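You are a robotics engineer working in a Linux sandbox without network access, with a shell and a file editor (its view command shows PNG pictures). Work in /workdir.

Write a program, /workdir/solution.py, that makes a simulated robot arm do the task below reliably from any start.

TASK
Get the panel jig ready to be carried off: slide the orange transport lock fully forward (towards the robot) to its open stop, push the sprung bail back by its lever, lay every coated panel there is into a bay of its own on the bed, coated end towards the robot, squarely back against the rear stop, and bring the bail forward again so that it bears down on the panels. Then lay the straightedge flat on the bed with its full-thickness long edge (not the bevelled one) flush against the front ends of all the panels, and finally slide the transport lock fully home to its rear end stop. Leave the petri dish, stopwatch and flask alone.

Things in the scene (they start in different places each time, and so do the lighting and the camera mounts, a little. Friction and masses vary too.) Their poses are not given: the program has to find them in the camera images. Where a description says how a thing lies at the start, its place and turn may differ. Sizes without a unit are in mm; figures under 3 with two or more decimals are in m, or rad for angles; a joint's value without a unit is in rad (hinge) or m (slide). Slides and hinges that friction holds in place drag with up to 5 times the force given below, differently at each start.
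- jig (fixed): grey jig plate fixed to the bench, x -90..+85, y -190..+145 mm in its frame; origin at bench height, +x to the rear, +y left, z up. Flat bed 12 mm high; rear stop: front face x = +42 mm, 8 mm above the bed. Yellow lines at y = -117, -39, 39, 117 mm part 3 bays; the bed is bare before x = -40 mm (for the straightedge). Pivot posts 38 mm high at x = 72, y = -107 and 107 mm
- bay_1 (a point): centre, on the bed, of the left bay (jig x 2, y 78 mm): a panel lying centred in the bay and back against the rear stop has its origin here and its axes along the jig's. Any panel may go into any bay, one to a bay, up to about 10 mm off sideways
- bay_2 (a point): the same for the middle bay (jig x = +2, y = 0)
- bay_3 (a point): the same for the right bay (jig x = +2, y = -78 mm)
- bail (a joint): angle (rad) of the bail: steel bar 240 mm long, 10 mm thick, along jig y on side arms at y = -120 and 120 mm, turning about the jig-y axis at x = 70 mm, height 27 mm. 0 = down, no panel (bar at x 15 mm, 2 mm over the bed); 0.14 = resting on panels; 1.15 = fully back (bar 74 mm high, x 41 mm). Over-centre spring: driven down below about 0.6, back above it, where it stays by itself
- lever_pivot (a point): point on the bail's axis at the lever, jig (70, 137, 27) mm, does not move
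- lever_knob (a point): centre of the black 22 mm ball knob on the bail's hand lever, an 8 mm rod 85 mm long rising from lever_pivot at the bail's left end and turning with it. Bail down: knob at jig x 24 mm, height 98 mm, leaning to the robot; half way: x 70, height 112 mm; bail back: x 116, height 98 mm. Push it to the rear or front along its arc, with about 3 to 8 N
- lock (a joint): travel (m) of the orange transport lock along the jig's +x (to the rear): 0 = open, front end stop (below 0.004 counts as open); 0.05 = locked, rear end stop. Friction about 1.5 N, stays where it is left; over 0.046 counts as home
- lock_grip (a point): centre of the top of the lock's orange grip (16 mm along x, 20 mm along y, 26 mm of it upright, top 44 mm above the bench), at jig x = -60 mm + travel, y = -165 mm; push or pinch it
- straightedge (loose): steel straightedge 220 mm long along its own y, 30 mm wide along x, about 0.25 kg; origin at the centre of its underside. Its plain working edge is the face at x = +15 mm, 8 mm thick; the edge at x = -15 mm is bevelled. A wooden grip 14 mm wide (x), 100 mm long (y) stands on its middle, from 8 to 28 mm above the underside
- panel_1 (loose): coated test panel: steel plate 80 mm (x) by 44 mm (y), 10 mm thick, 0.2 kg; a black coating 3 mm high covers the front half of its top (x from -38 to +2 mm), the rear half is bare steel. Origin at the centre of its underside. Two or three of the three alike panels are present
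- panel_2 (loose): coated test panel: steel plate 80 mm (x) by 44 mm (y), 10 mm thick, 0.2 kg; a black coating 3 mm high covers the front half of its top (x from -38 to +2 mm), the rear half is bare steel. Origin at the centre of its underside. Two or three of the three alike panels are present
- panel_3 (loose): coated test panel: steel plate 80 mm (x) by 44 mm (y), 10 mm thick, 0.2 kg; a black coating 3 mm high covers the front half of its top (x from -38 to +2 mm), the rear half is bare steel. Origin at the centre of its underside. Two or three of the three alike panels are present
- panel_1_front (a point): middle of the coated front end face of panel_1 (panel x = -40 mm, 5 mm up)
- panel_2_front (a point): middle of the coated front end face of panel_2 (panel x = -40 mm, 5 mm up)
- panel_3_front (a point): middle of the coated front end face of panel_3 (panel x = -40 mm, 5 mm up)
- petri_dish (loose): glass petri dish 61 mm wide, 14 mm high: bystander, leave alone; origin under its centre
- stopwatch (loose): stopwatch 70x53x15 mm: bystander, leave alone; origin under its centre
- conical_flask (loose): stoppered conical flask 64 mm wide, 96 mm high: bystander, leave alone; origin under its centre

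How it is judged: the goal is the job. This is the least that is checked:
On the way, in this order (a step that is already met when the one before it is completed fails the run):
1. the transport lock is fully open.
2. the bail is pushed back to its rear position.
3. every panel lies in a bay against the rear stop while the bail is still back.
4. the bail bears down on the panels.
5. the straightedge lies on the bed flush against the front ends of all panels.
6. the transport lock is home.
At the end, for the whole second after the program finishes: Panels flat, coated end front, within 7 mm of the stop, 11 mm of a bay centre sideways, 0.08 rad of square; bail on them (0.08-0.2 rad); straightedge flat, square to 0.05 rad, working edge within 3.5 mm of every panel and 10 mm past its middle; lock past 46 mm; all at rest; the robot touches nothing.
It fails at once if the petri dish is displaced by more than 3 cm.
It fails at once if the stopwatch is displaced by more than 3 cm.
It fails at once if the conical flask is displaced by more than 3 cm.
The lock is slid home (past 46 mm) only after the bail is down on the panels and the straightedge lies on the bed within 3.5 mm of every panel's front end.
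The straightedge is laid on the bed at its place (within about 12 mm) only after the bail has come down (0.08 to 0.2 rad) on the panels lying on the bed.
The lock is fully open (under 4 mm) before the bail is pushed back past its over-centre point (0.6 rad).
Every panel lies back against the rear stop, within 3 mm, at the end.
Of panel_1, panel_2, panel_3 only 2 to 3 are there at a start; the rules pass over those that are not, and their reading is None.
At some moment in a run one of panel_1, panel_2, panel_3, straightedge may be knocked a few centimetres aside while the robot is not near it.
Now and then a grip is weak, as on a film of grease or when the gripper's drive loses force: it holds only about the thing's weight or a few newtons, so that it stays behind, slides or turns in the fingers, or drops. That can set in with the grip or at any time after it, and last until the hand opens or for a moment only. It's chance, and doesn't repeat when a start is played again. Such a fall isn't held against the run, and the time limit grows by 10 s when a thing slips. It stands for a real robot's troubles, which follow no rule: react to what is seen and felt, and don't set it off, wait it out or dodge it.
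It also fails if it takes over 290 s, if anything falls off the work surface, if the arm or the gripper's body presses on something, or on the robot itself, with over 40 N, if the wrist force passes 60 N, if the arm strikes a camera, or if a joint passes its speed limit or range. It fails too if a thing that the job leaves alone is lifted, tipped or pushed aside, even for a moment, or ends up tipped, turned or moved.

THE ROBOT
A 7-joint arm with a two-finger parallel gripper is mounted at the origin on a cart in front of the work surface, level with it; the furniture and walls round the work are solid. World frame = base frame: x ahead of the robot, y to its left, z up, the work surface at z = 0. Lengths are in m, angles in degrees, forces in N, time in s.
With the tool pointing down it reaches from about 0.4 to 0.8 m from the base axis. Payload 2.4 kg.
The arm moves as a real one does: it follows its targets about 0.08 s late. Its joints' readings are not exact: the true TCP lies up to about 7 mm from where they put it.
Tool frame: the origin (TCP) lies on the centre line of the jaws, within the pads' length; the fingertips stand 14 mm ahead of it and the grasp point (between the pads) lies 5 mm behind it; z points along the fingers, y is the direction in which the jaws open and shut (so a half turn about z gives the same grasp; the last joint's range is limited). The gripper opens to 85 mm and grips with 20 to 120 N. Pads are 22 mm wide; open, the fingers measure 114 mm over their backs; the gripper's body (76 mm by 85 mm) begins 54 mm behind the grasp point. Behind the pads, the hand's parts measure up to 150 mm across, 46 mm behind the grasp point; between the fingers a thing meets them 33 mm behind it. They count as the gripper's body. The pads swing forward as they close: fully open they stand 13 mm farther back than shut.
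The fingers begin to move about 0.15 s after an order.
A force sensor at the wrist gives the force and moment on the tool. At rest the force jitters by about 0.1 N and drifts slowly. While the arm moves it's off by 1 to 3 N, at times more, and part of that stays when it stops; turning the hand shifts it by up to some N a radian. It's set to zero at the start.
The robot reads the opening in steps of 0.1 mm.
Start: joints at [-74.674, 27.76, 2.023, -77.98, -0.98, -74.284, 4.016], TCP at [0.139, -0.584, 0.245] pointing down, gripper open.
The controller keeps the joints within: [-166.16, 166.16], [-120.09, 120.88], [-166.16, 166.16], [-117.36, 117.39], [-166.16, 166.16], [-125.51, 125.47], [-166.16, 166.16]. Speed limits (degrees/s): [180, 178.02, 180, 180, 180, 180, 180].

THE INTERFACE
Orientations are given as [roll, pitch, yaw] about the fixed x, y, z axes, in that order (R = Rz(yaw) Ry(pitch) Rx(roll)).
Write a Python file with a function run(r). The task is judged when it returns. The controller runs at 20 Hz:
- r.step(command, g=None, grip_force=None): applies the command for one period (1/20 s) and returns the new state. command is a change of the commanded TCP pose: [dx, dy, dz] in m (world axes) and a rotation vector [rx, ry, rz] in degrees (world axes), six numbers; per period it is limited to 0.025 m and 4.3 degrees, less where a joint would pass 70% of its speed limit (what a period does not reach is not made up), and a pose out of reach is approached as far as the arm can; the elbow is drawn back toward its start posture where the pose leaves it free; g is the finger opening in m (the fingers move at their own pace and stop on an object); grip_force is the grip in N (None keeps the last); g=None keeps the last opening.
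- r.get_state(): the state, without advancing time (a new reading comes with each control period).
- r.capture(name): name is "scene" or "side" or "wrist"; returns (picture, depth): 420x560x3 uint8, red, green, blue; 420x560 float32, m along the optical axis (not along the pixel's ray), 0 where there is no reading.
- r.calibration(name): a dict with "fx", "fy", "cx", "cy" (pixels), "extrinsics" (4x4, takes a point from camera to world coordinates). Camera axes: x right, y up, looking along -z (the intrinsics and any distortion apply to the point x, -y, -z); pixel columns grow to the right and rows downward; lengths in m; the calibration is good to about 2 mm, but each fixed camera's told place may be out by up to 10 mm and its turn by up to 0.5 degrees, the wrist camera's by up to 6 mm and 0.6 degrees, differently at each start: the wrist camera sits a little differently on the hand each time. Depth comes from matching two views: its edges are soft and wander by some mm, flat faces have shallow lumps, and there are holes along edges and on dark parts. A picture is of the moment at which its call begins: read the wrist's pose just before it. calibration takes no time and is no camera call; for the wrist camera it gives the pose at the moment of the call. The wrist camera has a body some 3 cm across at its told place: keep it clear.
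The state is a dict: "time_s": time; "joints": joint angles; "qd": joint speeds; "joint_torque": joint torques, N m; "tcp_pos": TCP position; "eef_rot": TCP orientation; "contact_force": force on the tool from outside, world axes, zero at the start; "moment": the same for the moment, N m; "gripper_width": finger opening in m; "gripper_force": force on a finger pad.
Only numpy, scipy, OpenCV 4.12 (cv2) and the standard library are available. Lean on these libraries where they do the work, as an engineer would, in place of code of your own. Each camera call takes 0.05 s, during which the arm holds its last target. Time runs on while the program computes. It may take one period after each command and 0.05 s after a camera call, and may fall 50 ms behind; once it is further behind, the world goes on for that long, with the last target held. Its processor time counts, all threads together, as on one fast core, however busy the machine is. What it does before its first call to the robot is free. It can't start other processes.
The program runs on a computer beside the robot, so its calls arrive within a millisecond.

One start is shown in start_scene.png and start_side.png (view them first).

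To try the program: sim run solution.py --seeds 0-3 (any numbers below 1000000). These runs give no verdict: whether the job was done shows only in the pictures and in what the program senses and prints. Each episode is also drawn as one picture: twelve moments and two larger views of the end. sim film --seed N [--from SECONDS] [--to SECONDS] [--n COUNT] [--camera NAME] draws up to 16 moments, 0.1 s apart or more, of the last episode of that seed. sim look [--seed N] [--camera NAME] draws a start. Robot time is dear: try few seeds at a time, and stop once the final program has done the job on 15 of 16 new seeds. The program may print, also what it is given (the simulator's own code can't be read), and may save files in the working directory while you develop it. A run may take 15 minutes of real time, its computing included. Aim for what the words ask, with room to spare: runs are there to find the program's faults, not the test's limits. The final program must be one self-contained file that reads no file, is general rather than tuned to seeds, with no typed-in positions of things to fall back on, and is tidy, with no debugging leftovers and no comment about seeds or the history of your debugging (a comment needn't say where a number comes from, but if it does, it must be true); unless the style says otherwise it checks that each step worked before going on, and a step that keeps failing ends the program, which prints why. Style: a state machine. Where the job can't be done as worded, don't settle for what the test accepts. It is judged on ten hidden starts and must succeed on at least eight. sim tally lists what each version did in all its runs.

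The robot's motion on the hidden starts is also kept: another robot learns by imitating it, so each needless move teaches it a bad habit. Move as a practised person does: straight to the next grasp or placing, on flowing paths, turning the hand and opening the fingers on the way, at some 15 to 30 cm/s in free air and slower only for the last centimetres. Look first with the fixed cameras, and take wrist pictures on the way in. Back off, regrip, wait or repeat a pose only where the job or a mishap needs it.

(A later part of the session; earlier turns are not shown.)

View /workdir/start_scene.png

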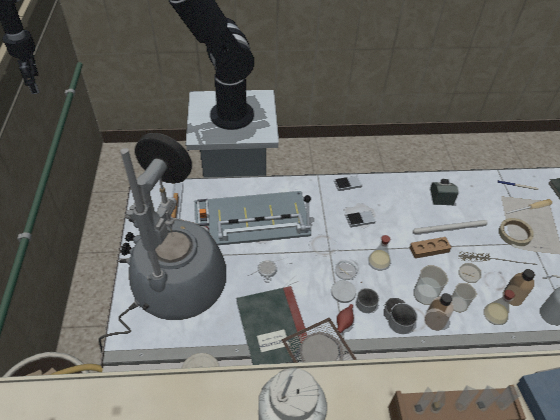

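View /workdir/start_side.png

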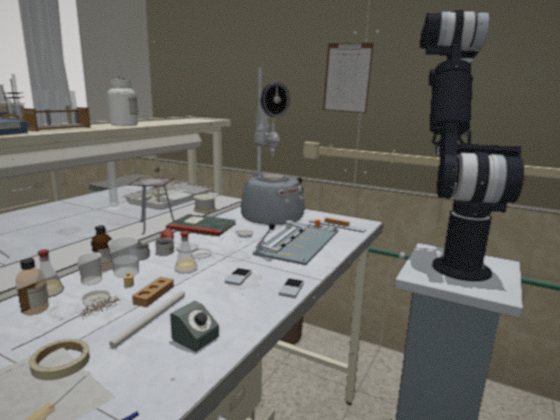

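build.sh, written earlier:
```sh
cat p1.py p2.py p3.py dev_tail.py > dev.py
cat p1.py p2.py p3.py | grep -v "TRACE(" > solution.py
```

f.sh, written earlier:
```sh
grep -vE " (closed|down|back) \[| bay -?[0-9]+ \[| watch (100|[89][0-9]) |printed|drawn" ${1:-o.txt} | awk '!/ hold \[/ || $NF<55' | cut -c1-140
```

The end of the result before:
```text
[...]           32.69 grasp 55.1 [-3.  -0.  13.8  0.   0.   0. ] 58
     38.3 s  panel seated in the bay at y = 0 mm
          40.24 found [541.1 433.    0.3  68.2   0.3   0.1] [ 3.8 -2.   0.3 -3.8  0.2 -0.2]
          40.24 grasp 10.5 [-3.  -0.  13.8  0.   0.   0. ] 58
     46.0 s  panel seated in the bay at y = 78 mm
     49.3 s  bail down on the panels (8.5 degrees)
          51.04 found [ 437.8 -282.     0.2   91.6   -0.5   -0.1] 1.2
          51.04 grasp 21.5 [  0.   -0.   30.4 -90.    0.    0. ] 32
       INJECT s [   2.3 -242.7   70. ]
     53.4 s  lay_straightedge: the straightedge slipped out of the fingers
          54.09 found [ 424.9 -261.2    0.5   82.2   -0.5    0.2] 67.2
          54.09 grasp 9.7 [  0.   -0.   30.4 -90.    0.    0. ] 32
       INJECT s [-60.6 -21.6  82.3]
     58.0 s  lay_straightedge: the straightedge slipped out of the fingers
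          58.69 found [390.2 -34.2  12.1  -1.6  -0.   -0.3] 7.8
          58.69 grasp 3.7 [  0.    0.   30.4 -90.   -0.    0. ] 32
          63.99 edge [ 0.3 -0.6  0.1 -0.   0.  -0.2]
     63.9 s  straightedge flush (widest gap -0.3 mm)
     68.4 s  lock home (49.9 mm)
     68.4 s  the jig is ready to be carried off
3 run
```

```bash
cd /workdir && sh build.sh && wc -l solution.py && cat f.sh && sim run solution.py --seeds 100-103 > o.txt 2>&1; cat o.txt | cut -c1-220
```

```text
1424 solution.py
grep -vE " (closed|down|back) \[| bay -?[0-9]+ \[| watch (100|[89][0-9]) |printed|drawn, pic" ${1:-o.txt} | awk '!/ hold \[/ || $NF<55' | cut -c1-140
seed 100: ran (45.51 s, 0.31 s of it while the program computed)
  peaks (forces smoothed over 0.04 s; joint_speed as a share of its limit): {'wrist_N': 14.84, 'joint_speed': 0.57}
  printed:
      0.0 s  found the jig and 2 panels
      6.4 s  lock open (0.8 mm)
     10.0 s  bail back (65.5 degrees)
     17.9 s  panel seated in the bay at y = -78 mm
     23.0 s  lay_panel: the panel slipped out of the fingers
     27.9 s  panel seated in the bay at y = 78 mm
     31.2 s  bail down on the panels (8.5 degrees)
     39.9 s  straightedge flush (widest gap -0.2 mm)
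     44.1 s  lock home (50.2 mm)
     44.1 s  the jig is ready to be carried off
seed 101: ran (41.33 s, 0.33 s of it while the program computed)
  peaks (forces smoothed over 0.04 s; joint_speed as a share of its limit): {'wrist_N': 12.75, 'joint_speed': 0.51}
  printed:
      0.0 s  found the jig and 2 panels
      6.2 s  lock open (0.4 mm)
      9.8 s  bail back (65.5 degrees)
     16.0 s  panel seated in the bay at y = -78 mm
     23.2 s  panel seated in the bay at y = 78 mm
     26.5 s  bail down on the panels (8.5 degrees)
     35.7 s  straightedge flush (widest gap -0.0 mm)
     39.9 s  lock home (49.9 mm)
     39.9 s  the jig is ready to be carried off
seed 102: ran (57.84 s, 0.24 s of it while the program computed)
  peaks (forces smoothed over 0.04 s; joint_speed as a share of its limit): {'wrist_N': 16.24, 'joint_speed': 0.53}
  printed:
      0.0 s  found the jig and 3 panels
      6.0 s  lock open (0.6 mm)
      9.6 s  bail back (65.5 degrees)
     19.0 s  panel seated in the bay at y = -78 mm
     27.1 s  lay_panel: the panel at y = -78 mm lies 0.4 mm short of the stop, 9.5 mm aside and 0.0 degrees askew
     27.8 s  pick_panel: no panel is seen where one was expected
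     32.6 s  panel seated in the bay at y = -78 mm
     40.3 s  panel seated in the bay at y = 78 mm
     43.6 s  bail down on the panels (8.5 degrees)
     51.9 s  straightedge flush (widest gap -0.0 mm)
     56.4 s  lock home (49.7 mm)
     56.4 s  the jig is ready to be carried off
seed 103: ran (58.78 s, 0.53 s of it while the program computed)
  peaks (forces smoothed over 0.04 s; joint_speed as a share of its limit): {'wrist_N': 15.41, 'joint_speed': 0.56}
  printed:
      0.0 s  found the jig and 2 panels
      6.0 s  lock open (0.2 mm)
      9.6 s  bail back (65.5 degrees)
     16.4 s  panel seated in the bay at y = -78 mm
     24.1 s  panel seated in the bay at y = 78 mm
     27.4 s  bail down on the panels (8.5 degrees)
     30.3 s  pick_straightedge: something on the bed has moved
     32.1 s  inspect_bed: the panel at y = 78 mm is out of its bay
     35.5 s  bail back (65.5 degrees)
     41.1 s  panel seated in the bay at y = 78 mm
     44.4 s  bail down on the panels (8.5 degrees)
     52.9 s  straightedge flush (widest gap 0.3 mm)
     57.4 s  lock home (50.6 mm)
     57.4 s  the jig is ready to be carried off
seed 100 drawn, picture: /workdir/pics/film_51_100.png
seed 101 drawn, picture: /workdir/pics/film_51_101.png
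seed 102 drawn, picture: /workdir/pics/film_51_102.png
seed 103 drawn, picture: /workdir/pics/film_51_103.png
4 run
```

View /workdir/pics/film_51_102.png

```bash
cd /workdir && cat p3.py
```

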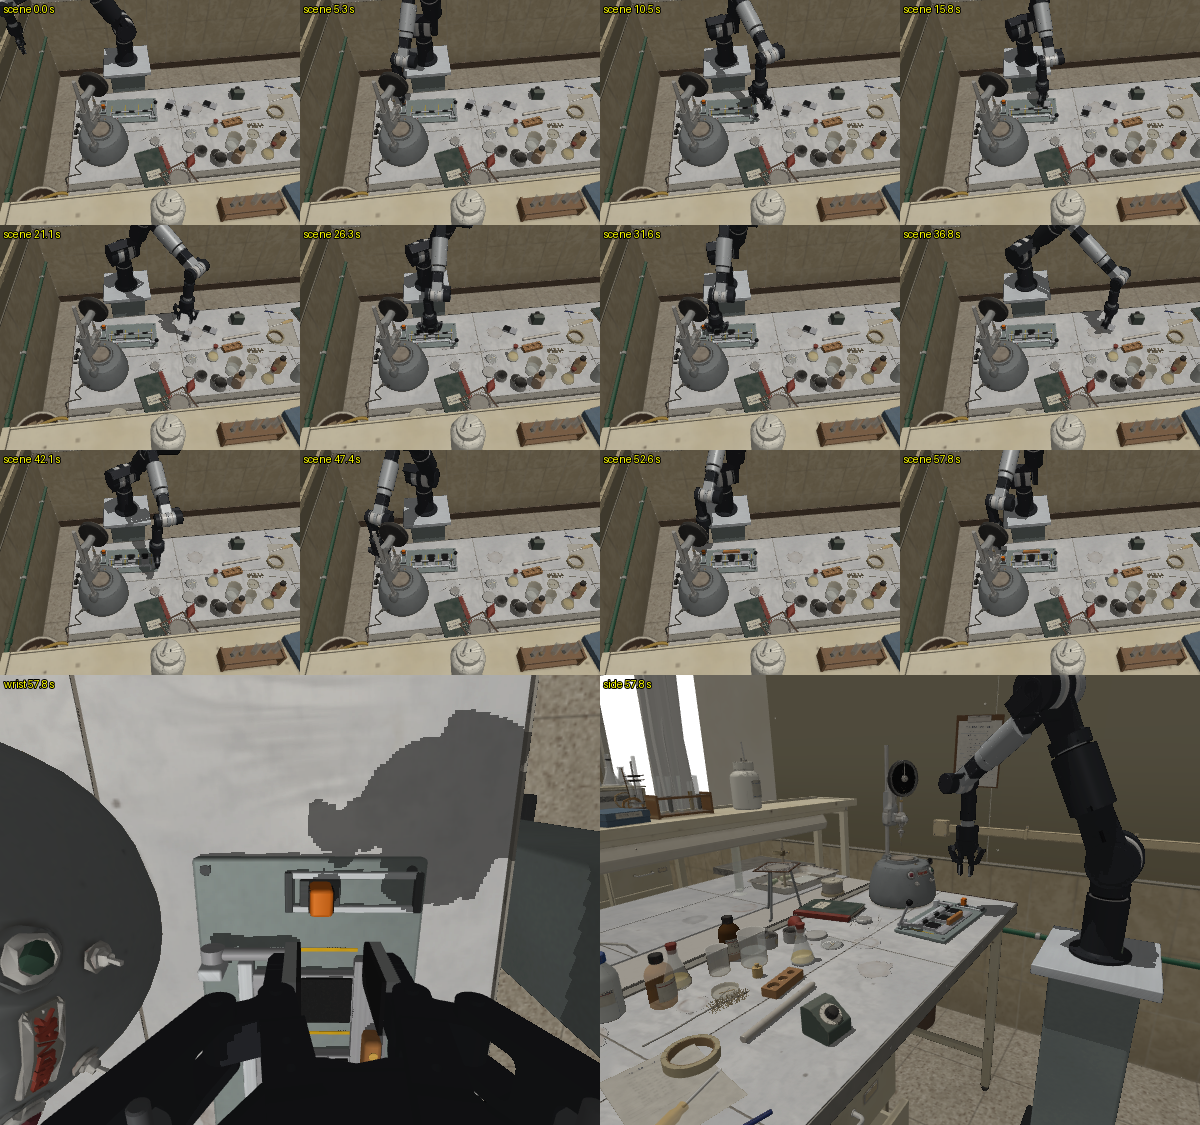

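```text
# ---------------------------------------------------------------- the job

TRAVEL_Z = 140          # TCP height at which the fingers clear the knob and the glassware
PANEL_CARRY_Z, STRAIGHTEDGE_CARRY_Z = 34, 60    # of their undersides
PANEL_HOVER = 2.0       # over the bed, while a panel feels for the rear stop
LOCK_OPENING, KNOB_OPENING = 28, 32
DOWN = np.array([0.0, 0.0, -1.0])
MAX_SETBACKS = 5        # in any one state


class Job:
    """The state machine.

    Each state does one step, checks it and notes the result. It may name its successor;
    otherwise, and after a setback, `next_state` picks the first step still to be done.
    """

    def __init__(self, robot):
        self.robot = robot
        self.arm = Arm(robot)
        self.cameras = Cameras(robot, self.arm)
        self.jig = None
        self.tall = None            # points on tall things that stand on the bench
        self.lock = None            # "open", "home" or None for anything between
        self.bail = BAIL_DOWN       # its angle as last seen
        self.loose = []             # rough poses of the panels still to be laid
        self.filled = []            # y of the bays that hold a seated panel
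        self.handled = 0            # how many panels have been in the hand
        self.empty_spots = []       # where the wrist camera found no panel after all
        self.straightedge = None    # where it was last seen
        self.straightedge_home = None
        self.is_flush = False
        self.watch = None
        self.held = None            # pose of the carried part in the hand frame
        self.setbacks = Counter()

    def run(self):
        state = self.survey
        while state is not None:
            name = state.__name__
            try:
                state = state() or self.next_state()
            except Setback as setback:
                self.setbacks[name] += 1
                self.say(f"{name}: {setback}")
                if self.setbacks[name] > MAX_SETBACKS:
                    self.say(f"giving up: {name} keeps failing")
                    return
                state = setback.resume or self.next_state()
        self.say("the jig is ready to be carried off")

    def next_state(self):
        if self.is_flush and not self.loose:
            return None if self.lock == "home" else self.close_lock
        if self.lock != "open":
            return self.open_lock
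        if self.loose:
            if self.straightedge_on_jig():
                return self.pick_straightedge
            return self.pick_panel if self.bail_is_back() else self.raise_bail
        if not self.bail_is_down():
            return self.lower_bail if len(self.filled) >= max(2, self.handled) else self.recount_panels
        return self.pick_straightedge

    def say(self, text):
        print(f"{self.arm.state['time_s']:5.1f} s  {text}")

    # -- what is known

    def bail_is_back(self):
        return self.bail > BAIL_BACK - 5

    def bail_is_down(self):
        return abs(self.bail - BAIL_ON_PANELS) < 3

    def straightedge_on_jig(self):
        return self.straightedge is not None and inside(BED, local(self.jig, self.straightedge[:3, 3]))

    # -- places

    def at_lock(self, travel):
        """Hand pose astride the lock's grip, by the shorter turn."""
        yaw = 90 if self.arm.yaw - coords(self.jig)[3] > 45 else -90
        return self.jig @ frame(LOCK_X + travel, LOCK_Y, LOCK_TOP - 15 + tip_depth(LOCK_OPENING), yaw)

    def at_knob(self, angle, depth=13):
        """Hand pose with the fingertips `depth` below the knob's centre and the camera over the bed."""
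        x, y, z = on_arc(LEVER_LENGTH, LEVER_LEAN + angle, LEVER_Y)
        return self.jig @ frame(x, y, z - depth + tip_depth(KNOB_OPENING), -90)

    def over_knob(self):
        return raised(self.at_knob(self.bail), 53)

    def over_panel(self, pose):
        """Where to look for a panel; each miss widens the view."""
        return at_height(pose @ frame(PANEL.grip_shifts[0]), TRAVEL_Z + 25 * self.setbacks["pick_panel"])

    def over_straightedge(self):
        """Where to look for the straightedge, from the side on which the last joint has most range."""
        facing = coords(self.jig)[3] - 10
        if self.straightedge_on_jig() and self.straightedge_home is not None:
            facing -= coords(within(self.jig, self.straightedge_home))[3]
        pose = min((self.straightedge @ frame(yaw=yaw) for yaw in STRAIGHTEDGE.grip_yaws),
                   key=lambda pose: abs(wrap(coords(pose)[3] - facing)))
        return at_height(pose, pose[2, 3] + TRAVEL_Z + 15 + 25 * self.setbacks["pick_straightedge"])

    def bay(self, y):
        return self.jig @ frame(BAY_X, y, BED_Z)

    def flush(self):
        """Pose of the straightedge against the seated panels."""
        return self.jig @ frame(STOP[0] - PANEL_LENGTH - WORKING_EDGE_X, 0, BED_Z)

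    def free_bays(self, start):
        """Far bays first, so that no panel is carried over another; a stray takes the nearest."""
        free = [y for y in BAYS_Y if y not in self.filled]
        if support(self.jig, start[:3, 3]):
            return sorted(free, key=lambda y: apart(start, self.bay(y)))
        needed = len(self.loose) + 1
        return sorted(free[:needed]) + free[needed:]

    def panel_route(self, start, bay_y):
        """Panel poses from over `start`, round the front of the lever, to just before a bay."""
        x, y, z, yaw = coords(within(self.jig, start), self.arm.yaw)[:4]
        height = max(PANEL_CARRY_Z, z + 15)
        points = [(x, y, height), (-16, bay_y, PANEL_CARRY_Z)]
        if y > BED[3] and x > -16:
            points.insert(1, (-20, LEVER_Y + 100, height))
        covered = np.cumsum([0, *np.linalg.norm(np.diff(points, axis=0), axis=1)])
        return [self.jig @ frame(*point, yaw * (1 - share))
                for point, share in zip(points, covered / max(covered[-1], 1e-6))]

    def straightedge_route(self, start):
        """Straightedge poses from over `start` to just before its place.

        It is drawn towards the robot before most of the turn, to keep its ends off what stands behind.
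        """
        x, y, _, yaw = coords(within(self.jig, start))[:4]
        front, height = within(self.jig, self.flush())[0, 3] - 8, STRAIGHTEDGE_CARRY_Z
        return [self.jig @ frame(*step) for step in
                ((x, y, height, yaw), (front, 0.65 * y, height, 0.7 * yaw), (front, 0, height - 10, 0))]

    # -- looking and travelling

    def look(self, spans=(7, 3)):
        """A wrist view. It also renews the jig's pose, as the joints' error differs from place to place."""
        view = self.cameras.wrist(self.jig)
        if inside(BED, local(self.jig, view.hand[:3, 3]), 70):
            jig = fit_jig(view, self.jig, spans)
            self.jig = self.jig if jig is None else jig
        return view

    def travel(self, pose, until=None):
        """Head for the spot over `pose`, climbing to the travel height first."""
        arm = self.arm
        if arm.aim[2, 3] < TRAVEL_Z - 10 and arm.glide(at_height(arm.aim, TRAVEL_Z), FAST, until):
            return True
        return arm.glide(at_height(pose, max(pose[2, 3], TRAVEL_Z)), FAST, until)

    def look_on_leaving(self, towards):
        """Set off for the next place and look back at the work once the camera is clear of it."""
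        def high_enough():
            return self.arm.pose[2, 3] > TRAVEL_Z - 32
        if not self.travel(towards, high_enough):
            self.arm.settle(high_enough)
        return self.look()

    def look_on_arriving(self, pose, sink=30, spans=(7, 3)):
        """Travel to the spot over `pose` and look at it as the hand starts down."""
        arm = self.arm

        def overhead():
            return (apart(arm.pose, pose) < 25 and abs(coords(within(pose, arm.pose))[3]) < 10
                    and arm.pose[2, 3] > arm.aim[2, 3] - 15)
        self.travel(pose)
        if not arm.glide(raised(arm.aim, -sink), BRISK / 2, overhead):
            arm.settle(overhead)
        return self.look(spans)

    # -- handling

    def straddle(self, pose):
        """Bring the open fingers down on either side of a handle."""
        self.arm.glide(raised(pose, 24), BRISK)
        self.arm.glide(pose, SLOW)
        self.arm.settle(ticks=3)

    def push_lock(self, end, way):
        """Push the straddled lock with one finger until its end stop is felt."""
        slack = (LOCK_OPENING - LOCK_LENGTH) / 2
        self.lock = None
        self.arm.glide(self.at_lock(end + way * (slack - 3.5)), SLOW, free=False)
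        self.arm.feel(way * self.jig[:3, 0], 9, 4)
        self.arm.glide(raised(self.at_lock(end), 6), SLOW, free=False)

    def swing_bail(self, end):
        """Lead the knob along its arc between the fingers, so that the spring cannot slam the bail."""
        arm, lowering = self.arm, end == BAIL_ON_PANELS
        arm.opening = KNOB_OPENING
        view = self.look_on_arriving(self.over_knob(), sink=15)
        self.note_bail(view)
        if lowering:
            self.check_bays(view)
        self.straddle(self.at_knob(self.bail))
        # The pushing pad climbs a little faster than the knob, so that friction helps it up.
        depths = (10.5, 8, 6, 5, 5, 6, 7, 8)
        for angle, depth in zip(np.linspace(self.bail, end, len(depths) + 1)[1:], depths):
            arm.glide(self.at_knob(angle, depth), SLOW if angle == end else 1.6 * SLOW, free=False)
        arm.settle(free=False, ticks=5)
        if lowering:
            self.start_watch()
        arm.glide(raised(self.at_knob(end), 50), BRISK)
        view = self.look()
        self.note_bail(view)
        return view

    def note_bail(self, view):
        angle = bail_angle(view, self.jig)
        if angle is None:
            raise Setback("the bail is not to be seen")
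        self.bail = angle

    def obstacles(self, part, pose, view):
        return things_around(part, pose, np.vstack([view.solid_points(), bail_points(self.jig, self.bail)]))

    def go_down(self, hand, opening, careful):
        """Bring the open fingers to a grasp."""
        arm = self.arm
        arm.opening = opening
        if abs(coords(within(hand, arm.aim))[3]) > 20 or apart(hand, arm.aim) > 35:
            arm.glide(at_height(hand, arm.aim[2, 3]), FAST)
        arm.glide(raised(hand, 50), BRISK)
        arm.glide(raised(hand, 14), SLOW if careful else BRISK)
        arm.glide(hand, SLOW / 4 if careful else SLOW)
        arm.settle(ticks=4)

    def close_on(self, part, pose):
        arm, opening = self.arm, self.arm.opening
        arm.set_fingers(0)
        self.held = within(arm.pose, pose)
        TRACE('closed', coords(self.held), arm.width, arm.force)
        if not -5 < arm.width - part.width < 2:
            arm.set_fingers(opening)
            raise Setback(f"the fingers did not close squarely on the {part.name}")

    def drag_panel(self, pose, slide):
        """Press on a panel's coating with the shut fingers and slide it."""
        arm = self.arm
        arm.opening = 0
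        press = pose @ frame(-9, 0, COATING_TOP + tip_depth(0))
        arm.glide(at_height(press, arm.aim[2, 3]), FAST)
        arm.glide(raised(press, 16), BRISK)
        arm.glide(raised(press, 4), SLOW / 2)
        unloaded = arm.force[2]
        if not arm.feel(DOWN, 9, 3):
            raise Setback("the panel was not felt under the fingers")
        arm.rub(slide, unloaded + 10)
        arm.glide(raised(arm.aim, 5), SLOW, free=False)

    def holds(self, part):
        return self.arm.width > part.width - 6

    def carry(self, part, pose, speed, until=None):
        """Move the held part towards a pose, watching that it stays in the fingers."""
        def stop():
            if not self.holds(part):
                raise Setback(f"the {part.name} slipped out of the fingers")
            return until is not None and until()
        return self.arm.glide(pose @ np.linalg.inv(self.held), speed, stop)

    def carry_off(self, part, route):
        """Lift the part, check the hold as soon as it is clear, and follow the route."""
        start_z = (self.arm.pose @ self.held)[2, 3]

        def clear():
            return (self.arm.pose @ self.held)[2, 3] > start_z + 12
        if not (self.carry(part, route[0], BRISK) or self.carry(part, route[1], FAST, clear)):
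            self.arm.settle(clear)
        self.check_hold(part)
        for pose in route[1:]:
            self.carry(part, pose, FAST)

    def check_hold(self, part):
        """Measure how the part lies in the fingers, and return the view."""
        view = self.look()
        expected = view.hand @ self.held
        if np.mean(view.rise(expected, part.surface) < 40) < 0.3:
            return view     # something overhangs it
        pose = fit_part(view, part, expected)
        TRACE('hold', None if pose is None else coords(within(expected, pose)), self.arm.width, self.arm.state['gripper_force'])
        if pose is None or tilt_of(within(expected, pose)) > 4:
            raise Setback(f"the {part.name} has slipped in the fingers")
        # The flat pads let the part pitch, but not roll.
        x, y, z, yaw, _, pitch = coords(within(view.hand, pose))
        self.held = frame(x, y, z, yaw, 0, pitch if abs(pitch) > 0.8 else 0)
        return view

    def set_down(self, part, pose):
        """Lower the held part until what it is to lie on is felt."""
        self.carry(part, raised(pose, 15), BRISK / 2)
        self.carry(part, raised(pose, 3), SLOW / 2)
        if not self.arm.feel(DOWN, 8, 3):
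            raise Setback(f"the {part.name} was not felt to touch down")

    def put_back(self, part, route, pose):
        """Carry the held part back along its route and leave it where it lay."""
        for step in route[::-1]:
            self.carry(part, step, FAST)
        self.set_down(part, pose)
        self.arm.set_fingers(part.openings[-1])

    def let_go(self, part):
        """After a mishap in carrying: put down what is still held, and return about where it is."""
        arm = self.arm
        if self.holds(part):
            arm.halt()
            arm.feel(DOWN, (arm.pose @ self.held)[2, 3] + 2, 3, until=lambda: not self.holds(part))
        if self.holds(part):
            arm.set_fingers(part.openings[-1])
        pose = arm.pose @ self.held
        return at_height(pose, support(self.jig, pose[:3, 3]))

    # -- checks

    def bay_fault(self, view, y):
        """What is wrong with the panel in a bay, as far as this view shows it."""
        if shown_share(view, self.bay(y), PANEL) < 0.5:
            return None
        pose = fit_part(view, PANEL, self.bay(y))
        TRACE('bay', y, None if pose is None else coords(within(self.bay(y), pose)), shown_share(view, self.bay(y), PANEL))
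        if pose is None:
            return "is out of its bay"
        x, side, z, yaw = coords(within(self.bay(y), pose))[:4]
        if x < -1.8 or abs(side) > 7 or abs(yaw) > 3 or z > 2 or tilt_of(pose) > 3:
            return f"lies {-x:.1f} mm short of the stop, {side:.1f} mm aside and {yaw:.1f} degrees askew"
        return None

    def check_bays(self, view):
        """Put the panels that are not seated back on the list of loose ones."""
        faults = []
        for y in list(self.filled):
            fault = self.bay_fault(view, y)
            if fault:
                faults.append(f"the panel at y = {y} mm {fault}")
                self.filled.remove(y)
                self.loose.insert(0, self.bay(y))
        if faults:
            self.is_flush, self.watch = False, None
            raise Setback("; ".join(faults))

    def check_straightedge(self, view):
        self.is_flush = False
        pose = fit_part(view, STRAIGHTEDGE, self.flush())
        TRACE('edge', None if pose is None else coords(within(self.flush(), pose)))
        if pose is None:
            raise Setback("the straightedge is not at its place", self.inspect_bed)
        edge = place(within(self.flush(), pose), [(WORKING_EDGE_X, y, 0) for y in self.filled])
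        gap = WORKING_EDGE_X - edge[:, 0].min()
        if gap > 2.2 or edge[:, 2].max() > 3 or apart(pose, self.flush()) > 15:
            raise Setback(f"the straightedge is not flush (widest gap {gap:.1f} mm)", self.inspect_bed)
        self.is_flush = True
        self.say(f"straightedge flush (widest gap {gap:.1f} mm)")

    def start_watch(self):
        self.watch = BedWatch(self.cameras.fixed("scene"), self.jig, self.filled, self.is_flush)

    def bed_disturbed(self):
        return self.watch is not None and self.watch.disturbed(self.robot.capture("scene")[0])

    def check_watch(self):
        if self.bed_disturbed():
            raise Setback("something on the bed has moved", self.inspect_bed)

    def unvisited_panels(self):
        seen = panels_on_bench(self.cameras.both_fixed(), self.jig)
        seen = [pose for pose in seen if all(apart(pose, spot) > 30 for spot in self.empty_spots)]
        return sorted(seen[:len(BAYS_Y) - len(self.filled)], key=lambda pose: apart(pose, self.jig))

    # -- states

    def survey(self):
        """Measure the wrist camera's mount, and find the jig and the panels with the fixed cameras."""
        if not self.cameras.measure_mount():
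            raise Setback("the wrist camera does not see the finger pads", self.survey)
        views = self.cameras.both_fixed()
        self.jig = find_jig(views)
        if self.jig is None:
            raise Setback("the jig is not to be seen", self.survey)
        panels = panels_on_bench(views, self.jig)[:len(BAYS_Y)]
        if not panels:
            raise Setback("no panel is to be seen", self.survey)
        self.tall = tall_things(views[0])
        self.loose = sorted(panels, key=lambda pose: apart(pose, self.jig))
        self.say(f"found the jig and {len(panels)} panels")

    def open_lock(self):
        arm = self.arm
        arm.opening = LOCK_OPENING
        above = at_height(self.at_lock(LOCK_TRAVEL) @ frame(-15), TRAVEL_Z + 20)
        if self.straightedge is None and self.travel(above, lambda: apart(arm.pose, above) < 170):
            self.straightedge = find_straightedge(self.cameras.wrist(self.jig), self.jig)
        view = self.look_on_arriving(above, spans=(22, 8, 3))
        if self.straightedge is None:
            self.straightedge = find_straightedge(view, self.jig)
        travel = lock_travel(view, self.jig)
        if travel is None:
            raise Setback("the lock's grip is not to be seen")
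        self.straddle(self.at_lock(travel))
        self.push_lock(0, -1)
        travel = lock_travel(self.look_on_leaving(self.over_knob()), self.jig)
        if travel is None or travel > 2.5:
            raise Setback("the lock is not seen at its open stop")
        self.lock = "open"
        self.say(f"lock open ({travel:.1f} mm)")

    def raise_bail(self):
        self.swing_bail(BAIL_BACK)
        if not self.bail_is_back():
            raise Setback(f"the bail stands at {self.bail:.0f} degrees")
        self.say(f"bail back ({self.bail:.1f} degrees)")

    def pick_panel(self):
        self.arm.opening = PANEL.openings[0]
        guess = self.loose[0]
        view = self.look_on_arriving(self.over_panel(guess))
        x, y = guess[:2, 3]
        area = (x - 150, x + 150, y - 150, y + 150)
        rough = [(score, pose) for score, pose in find_panels(view, area, self.jig)
                 if all(apart(pose, self.bay(bay)) > 15 for bay in self.filled)]
        rough.sort(key=lambda sighting: apart(sighting[1], guess))
        pose = next((fit for fit in (fit_panel(view, pose) for _, pose in rough) if fit is not None), None)
        if pose is None:
            if all(score < 0.9 for score, _ in rough):
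                self.empty_spots.append(guess)
            raise Setback("no panel is seen where one was expected", self.recount_panels)
        TRACE('found', coords(pose), coords(within(guess, pose)))
        pose = levelled(pose)
        self.loose.pop(int(np.argmin([apart(pose, other) for other in self.loose])))
        self.loose.insert(0, pose)
        obstacles = self.obstacles(PANEL, pose, view)
        room, hand, opening = choose_grasp(PANEL, pose, obstacles, self.tall, self.arm.yaw)
        TRACE('grasp', room, coords(within(pose, hand)), opening)
        slide = choose_drag(pose, obstacles, self.jig) if room < 0 else None
        if slide is not None:
            TRACE('drag', slide)
            self.drag_panel(pose, slide)
            self.loose[0] = frame(*slide) @ pose
            raise Setback("the panel had to be drawn clear of its neighbour")
        self.go_down(hand, opening, careful=room < 2)
        self.close_on(PANEL, pose)
        self.handled = max(self.handled, len(self.filled) + 1)
        return self.lay_panel

    def recount_panels(self):
        """Renew the list of loose panels from the fixed cameras, but never forget a dropped one."""
        seen = self.unvisited_panels()
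        if len(seen) >= len(self.loose) or self.handled == len(self.filled):
            self.loose = seen
        if len(self.loose) + len(self.filled) < max(2, self.handled):
            raise Setback("a panel is missing", self.recount_panels)

    def lay_panel(self):
        """Carry the held panel to a free bay, feel for the rear stop and set it down against it."""
        arm, start = self.arm, self.loose.pop(0)
        try:
            y = self.carry_to_free_bay(start)
            if y is None:
                self.loose.append(start)
                return self.inspect_bed
            self.carry(PANEL, self.bay(y) @ frame(-6, 0, 9), BRISK / 2)
            self.carry(PANEL, self.bay(y) @ frame(-3.5, 0, PANEL_HOVER), SLOW / 2)
            arm.feel(self.jig[:3, 0], 8, 3.5)
            TRACE('back', coords(within(self.bay(y), arm.pose @ self.held)), arm.force)
            arm.glide(raised(arm.aim, -0.7 * PANEL_HOVER), 2 * CREEP, free=False)
        except Setback:
            self.loose.insert(0, self.let_go(PANEL))
            raise
        arm.opening = PANEL.openings[0] - 4
        self.filled.append(y)
        if not self.loose and len(self.filled) < len(BAYS_Y):
            arm.settle(free=False, ticks=3)
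            self.loose = self.unvisited_panels()
        arm.set_fingers(arm.opening)
        onwards = self.over_panel(self.loose[0]) if self.loose else self.over_knob()
        self.check_bays(self.look_on_leaving(onwards))
        self.say(f"panel seated in the bay at y = {y} mm")

    def carry_to_free_bay(self, start):
        """Return the y of a clear bay with the panel before it, or put the panel back."""
        bays = self.free_bays(start)
        self.carry_off(PANEL, self.panel_route(start, bays[0]))
        for y in bays:
            route = self.panel_route(start, y)
            self.carry(PANEL, route[-1], FAST)
            self.arm.settle(ticks=4)
            if not bed_taken(self.check_hold(PANEL), self.jig, (-50, STOP[0] - 6, y - 38, y + 38)):
                return y
            self.say(f"something lies in the bay at y = {y} mm")
        self.put_back(PANEL, route, start)
        return None

    def lower_bail(self):
        self.check_bays(self.swing_bail(BAIL_ON_PANELS))
        if not self.bail_is_down():
            raise Setback(f"the bail stands at {self.bail:.0f} degrees")
        self.say(f"bail down on the panels ({self.bail:.1f} degrees)")

    def pick_straightedge(self):
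        self.arm.opening = STRAIGHTEDGE.openings[0]
        if self.straightedge is None:
            self.straightedge = find_straightedge(self.cameras.fixed("side"), self.jig)
        if self.straightedge is None:
            raise Setback("the straightedge is not to be seen")
        view = self.look_on_arriving(self.over_straightedge())
        whole = find_straightedge(view, self.jig, shortest=82)
        pose = None if whole is None else fit_straightedge(view, whole)
        if pose is None:
            glimpse = find_straightedge(view, self.jig)
            self.straightedge = self.straightedge if glimpse is None else glimpse
            raise Setback("the straightedge is not seen lying whole and right way up")
        TRACE('found', coords(pose), apart(pose, self.straightedge))
        self.straightedge = pose = levelled(pose)
        if self.straightedge_home is None:
            self.straightedge_home = pose
        obstacles = self.obstacles(STRAIGHTEDGE, pose, view)
        room, hand, opening = choose_grasp(STRAIGHTEDGE, pose, obstacles, self.tall, self.arm.yaw)
        TRACE('grasp', room, coords(within(pose, hand)), opening)
        self.go_down(hand, opening, careful=room < 2)
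        self.check_watch()
        self.close_on(STRAIGHTEDGE, pose)
        return self.put_straightedge_aside if self.loose else self.lay_straightedge

    def put_straightedge_aside(self):
        """Return the held straightedge to the bench, to leave the bed clear for the panels."""
        try:
            self.carry(STRAIGHTEDGE, at_height(self.arm.aim @ self.held, STRAIGHTEDGE_CARRY_Z), BRISK)
            self.put_back(STRAIGHTEDGE, self.straightedge_route(self.straightedge_home)[:-1],
                          self.straightedge_home)
        except Setback:
            self.straightedge = self.let_go(STRAIGHTEDGE)
            raise
        self.straightedge = self.straightedge_home
        return None if self.loose else self.inspect_bed

    def lay_straightedge(self):
        """Set it on the bed just short of the panels, ease the grip and nudge it up to them."""
        arm, part = self.arm, STRAIGHTEDGE
        route = self.straightedge_route(self.straightedge)
        try:
            self.carry_off(part, route)
            self.carry(part, raised(route[-1], -12), SLOW)
            arm.settle(ticks=2)
            view = self.check_hold(part)
            if self.bed_disturbed() or bed_taken(view, self.jig, (-76, -42, -112, 112)):
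                self.say("something on the bed has moved")
                return self.put_straightedge_aside
            self.set_down(part, self.flush() @ frame(-5))
            TRACE('down', coords(within(self.flush(), arm.pose @ self.held)), arm.force)
        except Setback:
            self.straightedge = self.let_go(part)
            raise
        self.straightedge = self.flush()
        rearwards = self.jig[:3, 0]
        arm.set_fingers(part.width + 8)
        nudge_z = BED_Z + part.tip_z + tip_depth(part.width)
        arm.glide(at_height(frame(*5 * rearwards) @ arm.aim, nudge_z), SLOW / 2, free=False)
        arm.feel(rearwards, 10, 4)
        TRACE('back', coords(within(self.flush(), arm.pose @ self.held)), arm.force, arm.width)
        arm.opening = LOCK_OPENING
        arm.glide(frame(*-3 * rearwards - 3 * DOWN) @ arm.aim, SLOW, free=False)
        self.check_straightedge(self.look_on_leaving(self.at_lock(0)))
        arm.tick()
        self.start_watch()

    def close_lock(self):
        self.arm.opening = LOCK_OPENING
        travel = lock_travel(self.look_on_arriving(self.at_lock(0)), self.jig)
        if travel is None:
            raise Setback("the lock's grip is not to be seen")
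        self.straddle(self.at_lock(travel))
        self.check_watch()
        self.push_lock(LOCK_TRAVEL, 1)
        self.travel(self.arm.aim)
        self.arm.settle()
        travel = lock_travel(self.look(), self.jig)
        if travel is None or travel < LOCK_TRAVEL - 2.5:
            raise Setback("the lock is not seen at its rear stop")
        self.lock = "home"
        self.say(f"lock home ({travel:.1f} mm)")
        self.check_watch()

    def inspect_bed(self):
        """Look at the whole bed from above, overruling the scene camera, to see what is amiss."""
        self.watch = None
        self.arm.opening = PANEL.openings[0]
        view = self.look_on_arriving(self.jig @ frame(-25, 0, TRAVEL_Z + 20), sink=0)
        self.check_bays(view)
        if self.is_flush:
            self.check_straightedge(view)


def run(r):
    Job(r).run()
```

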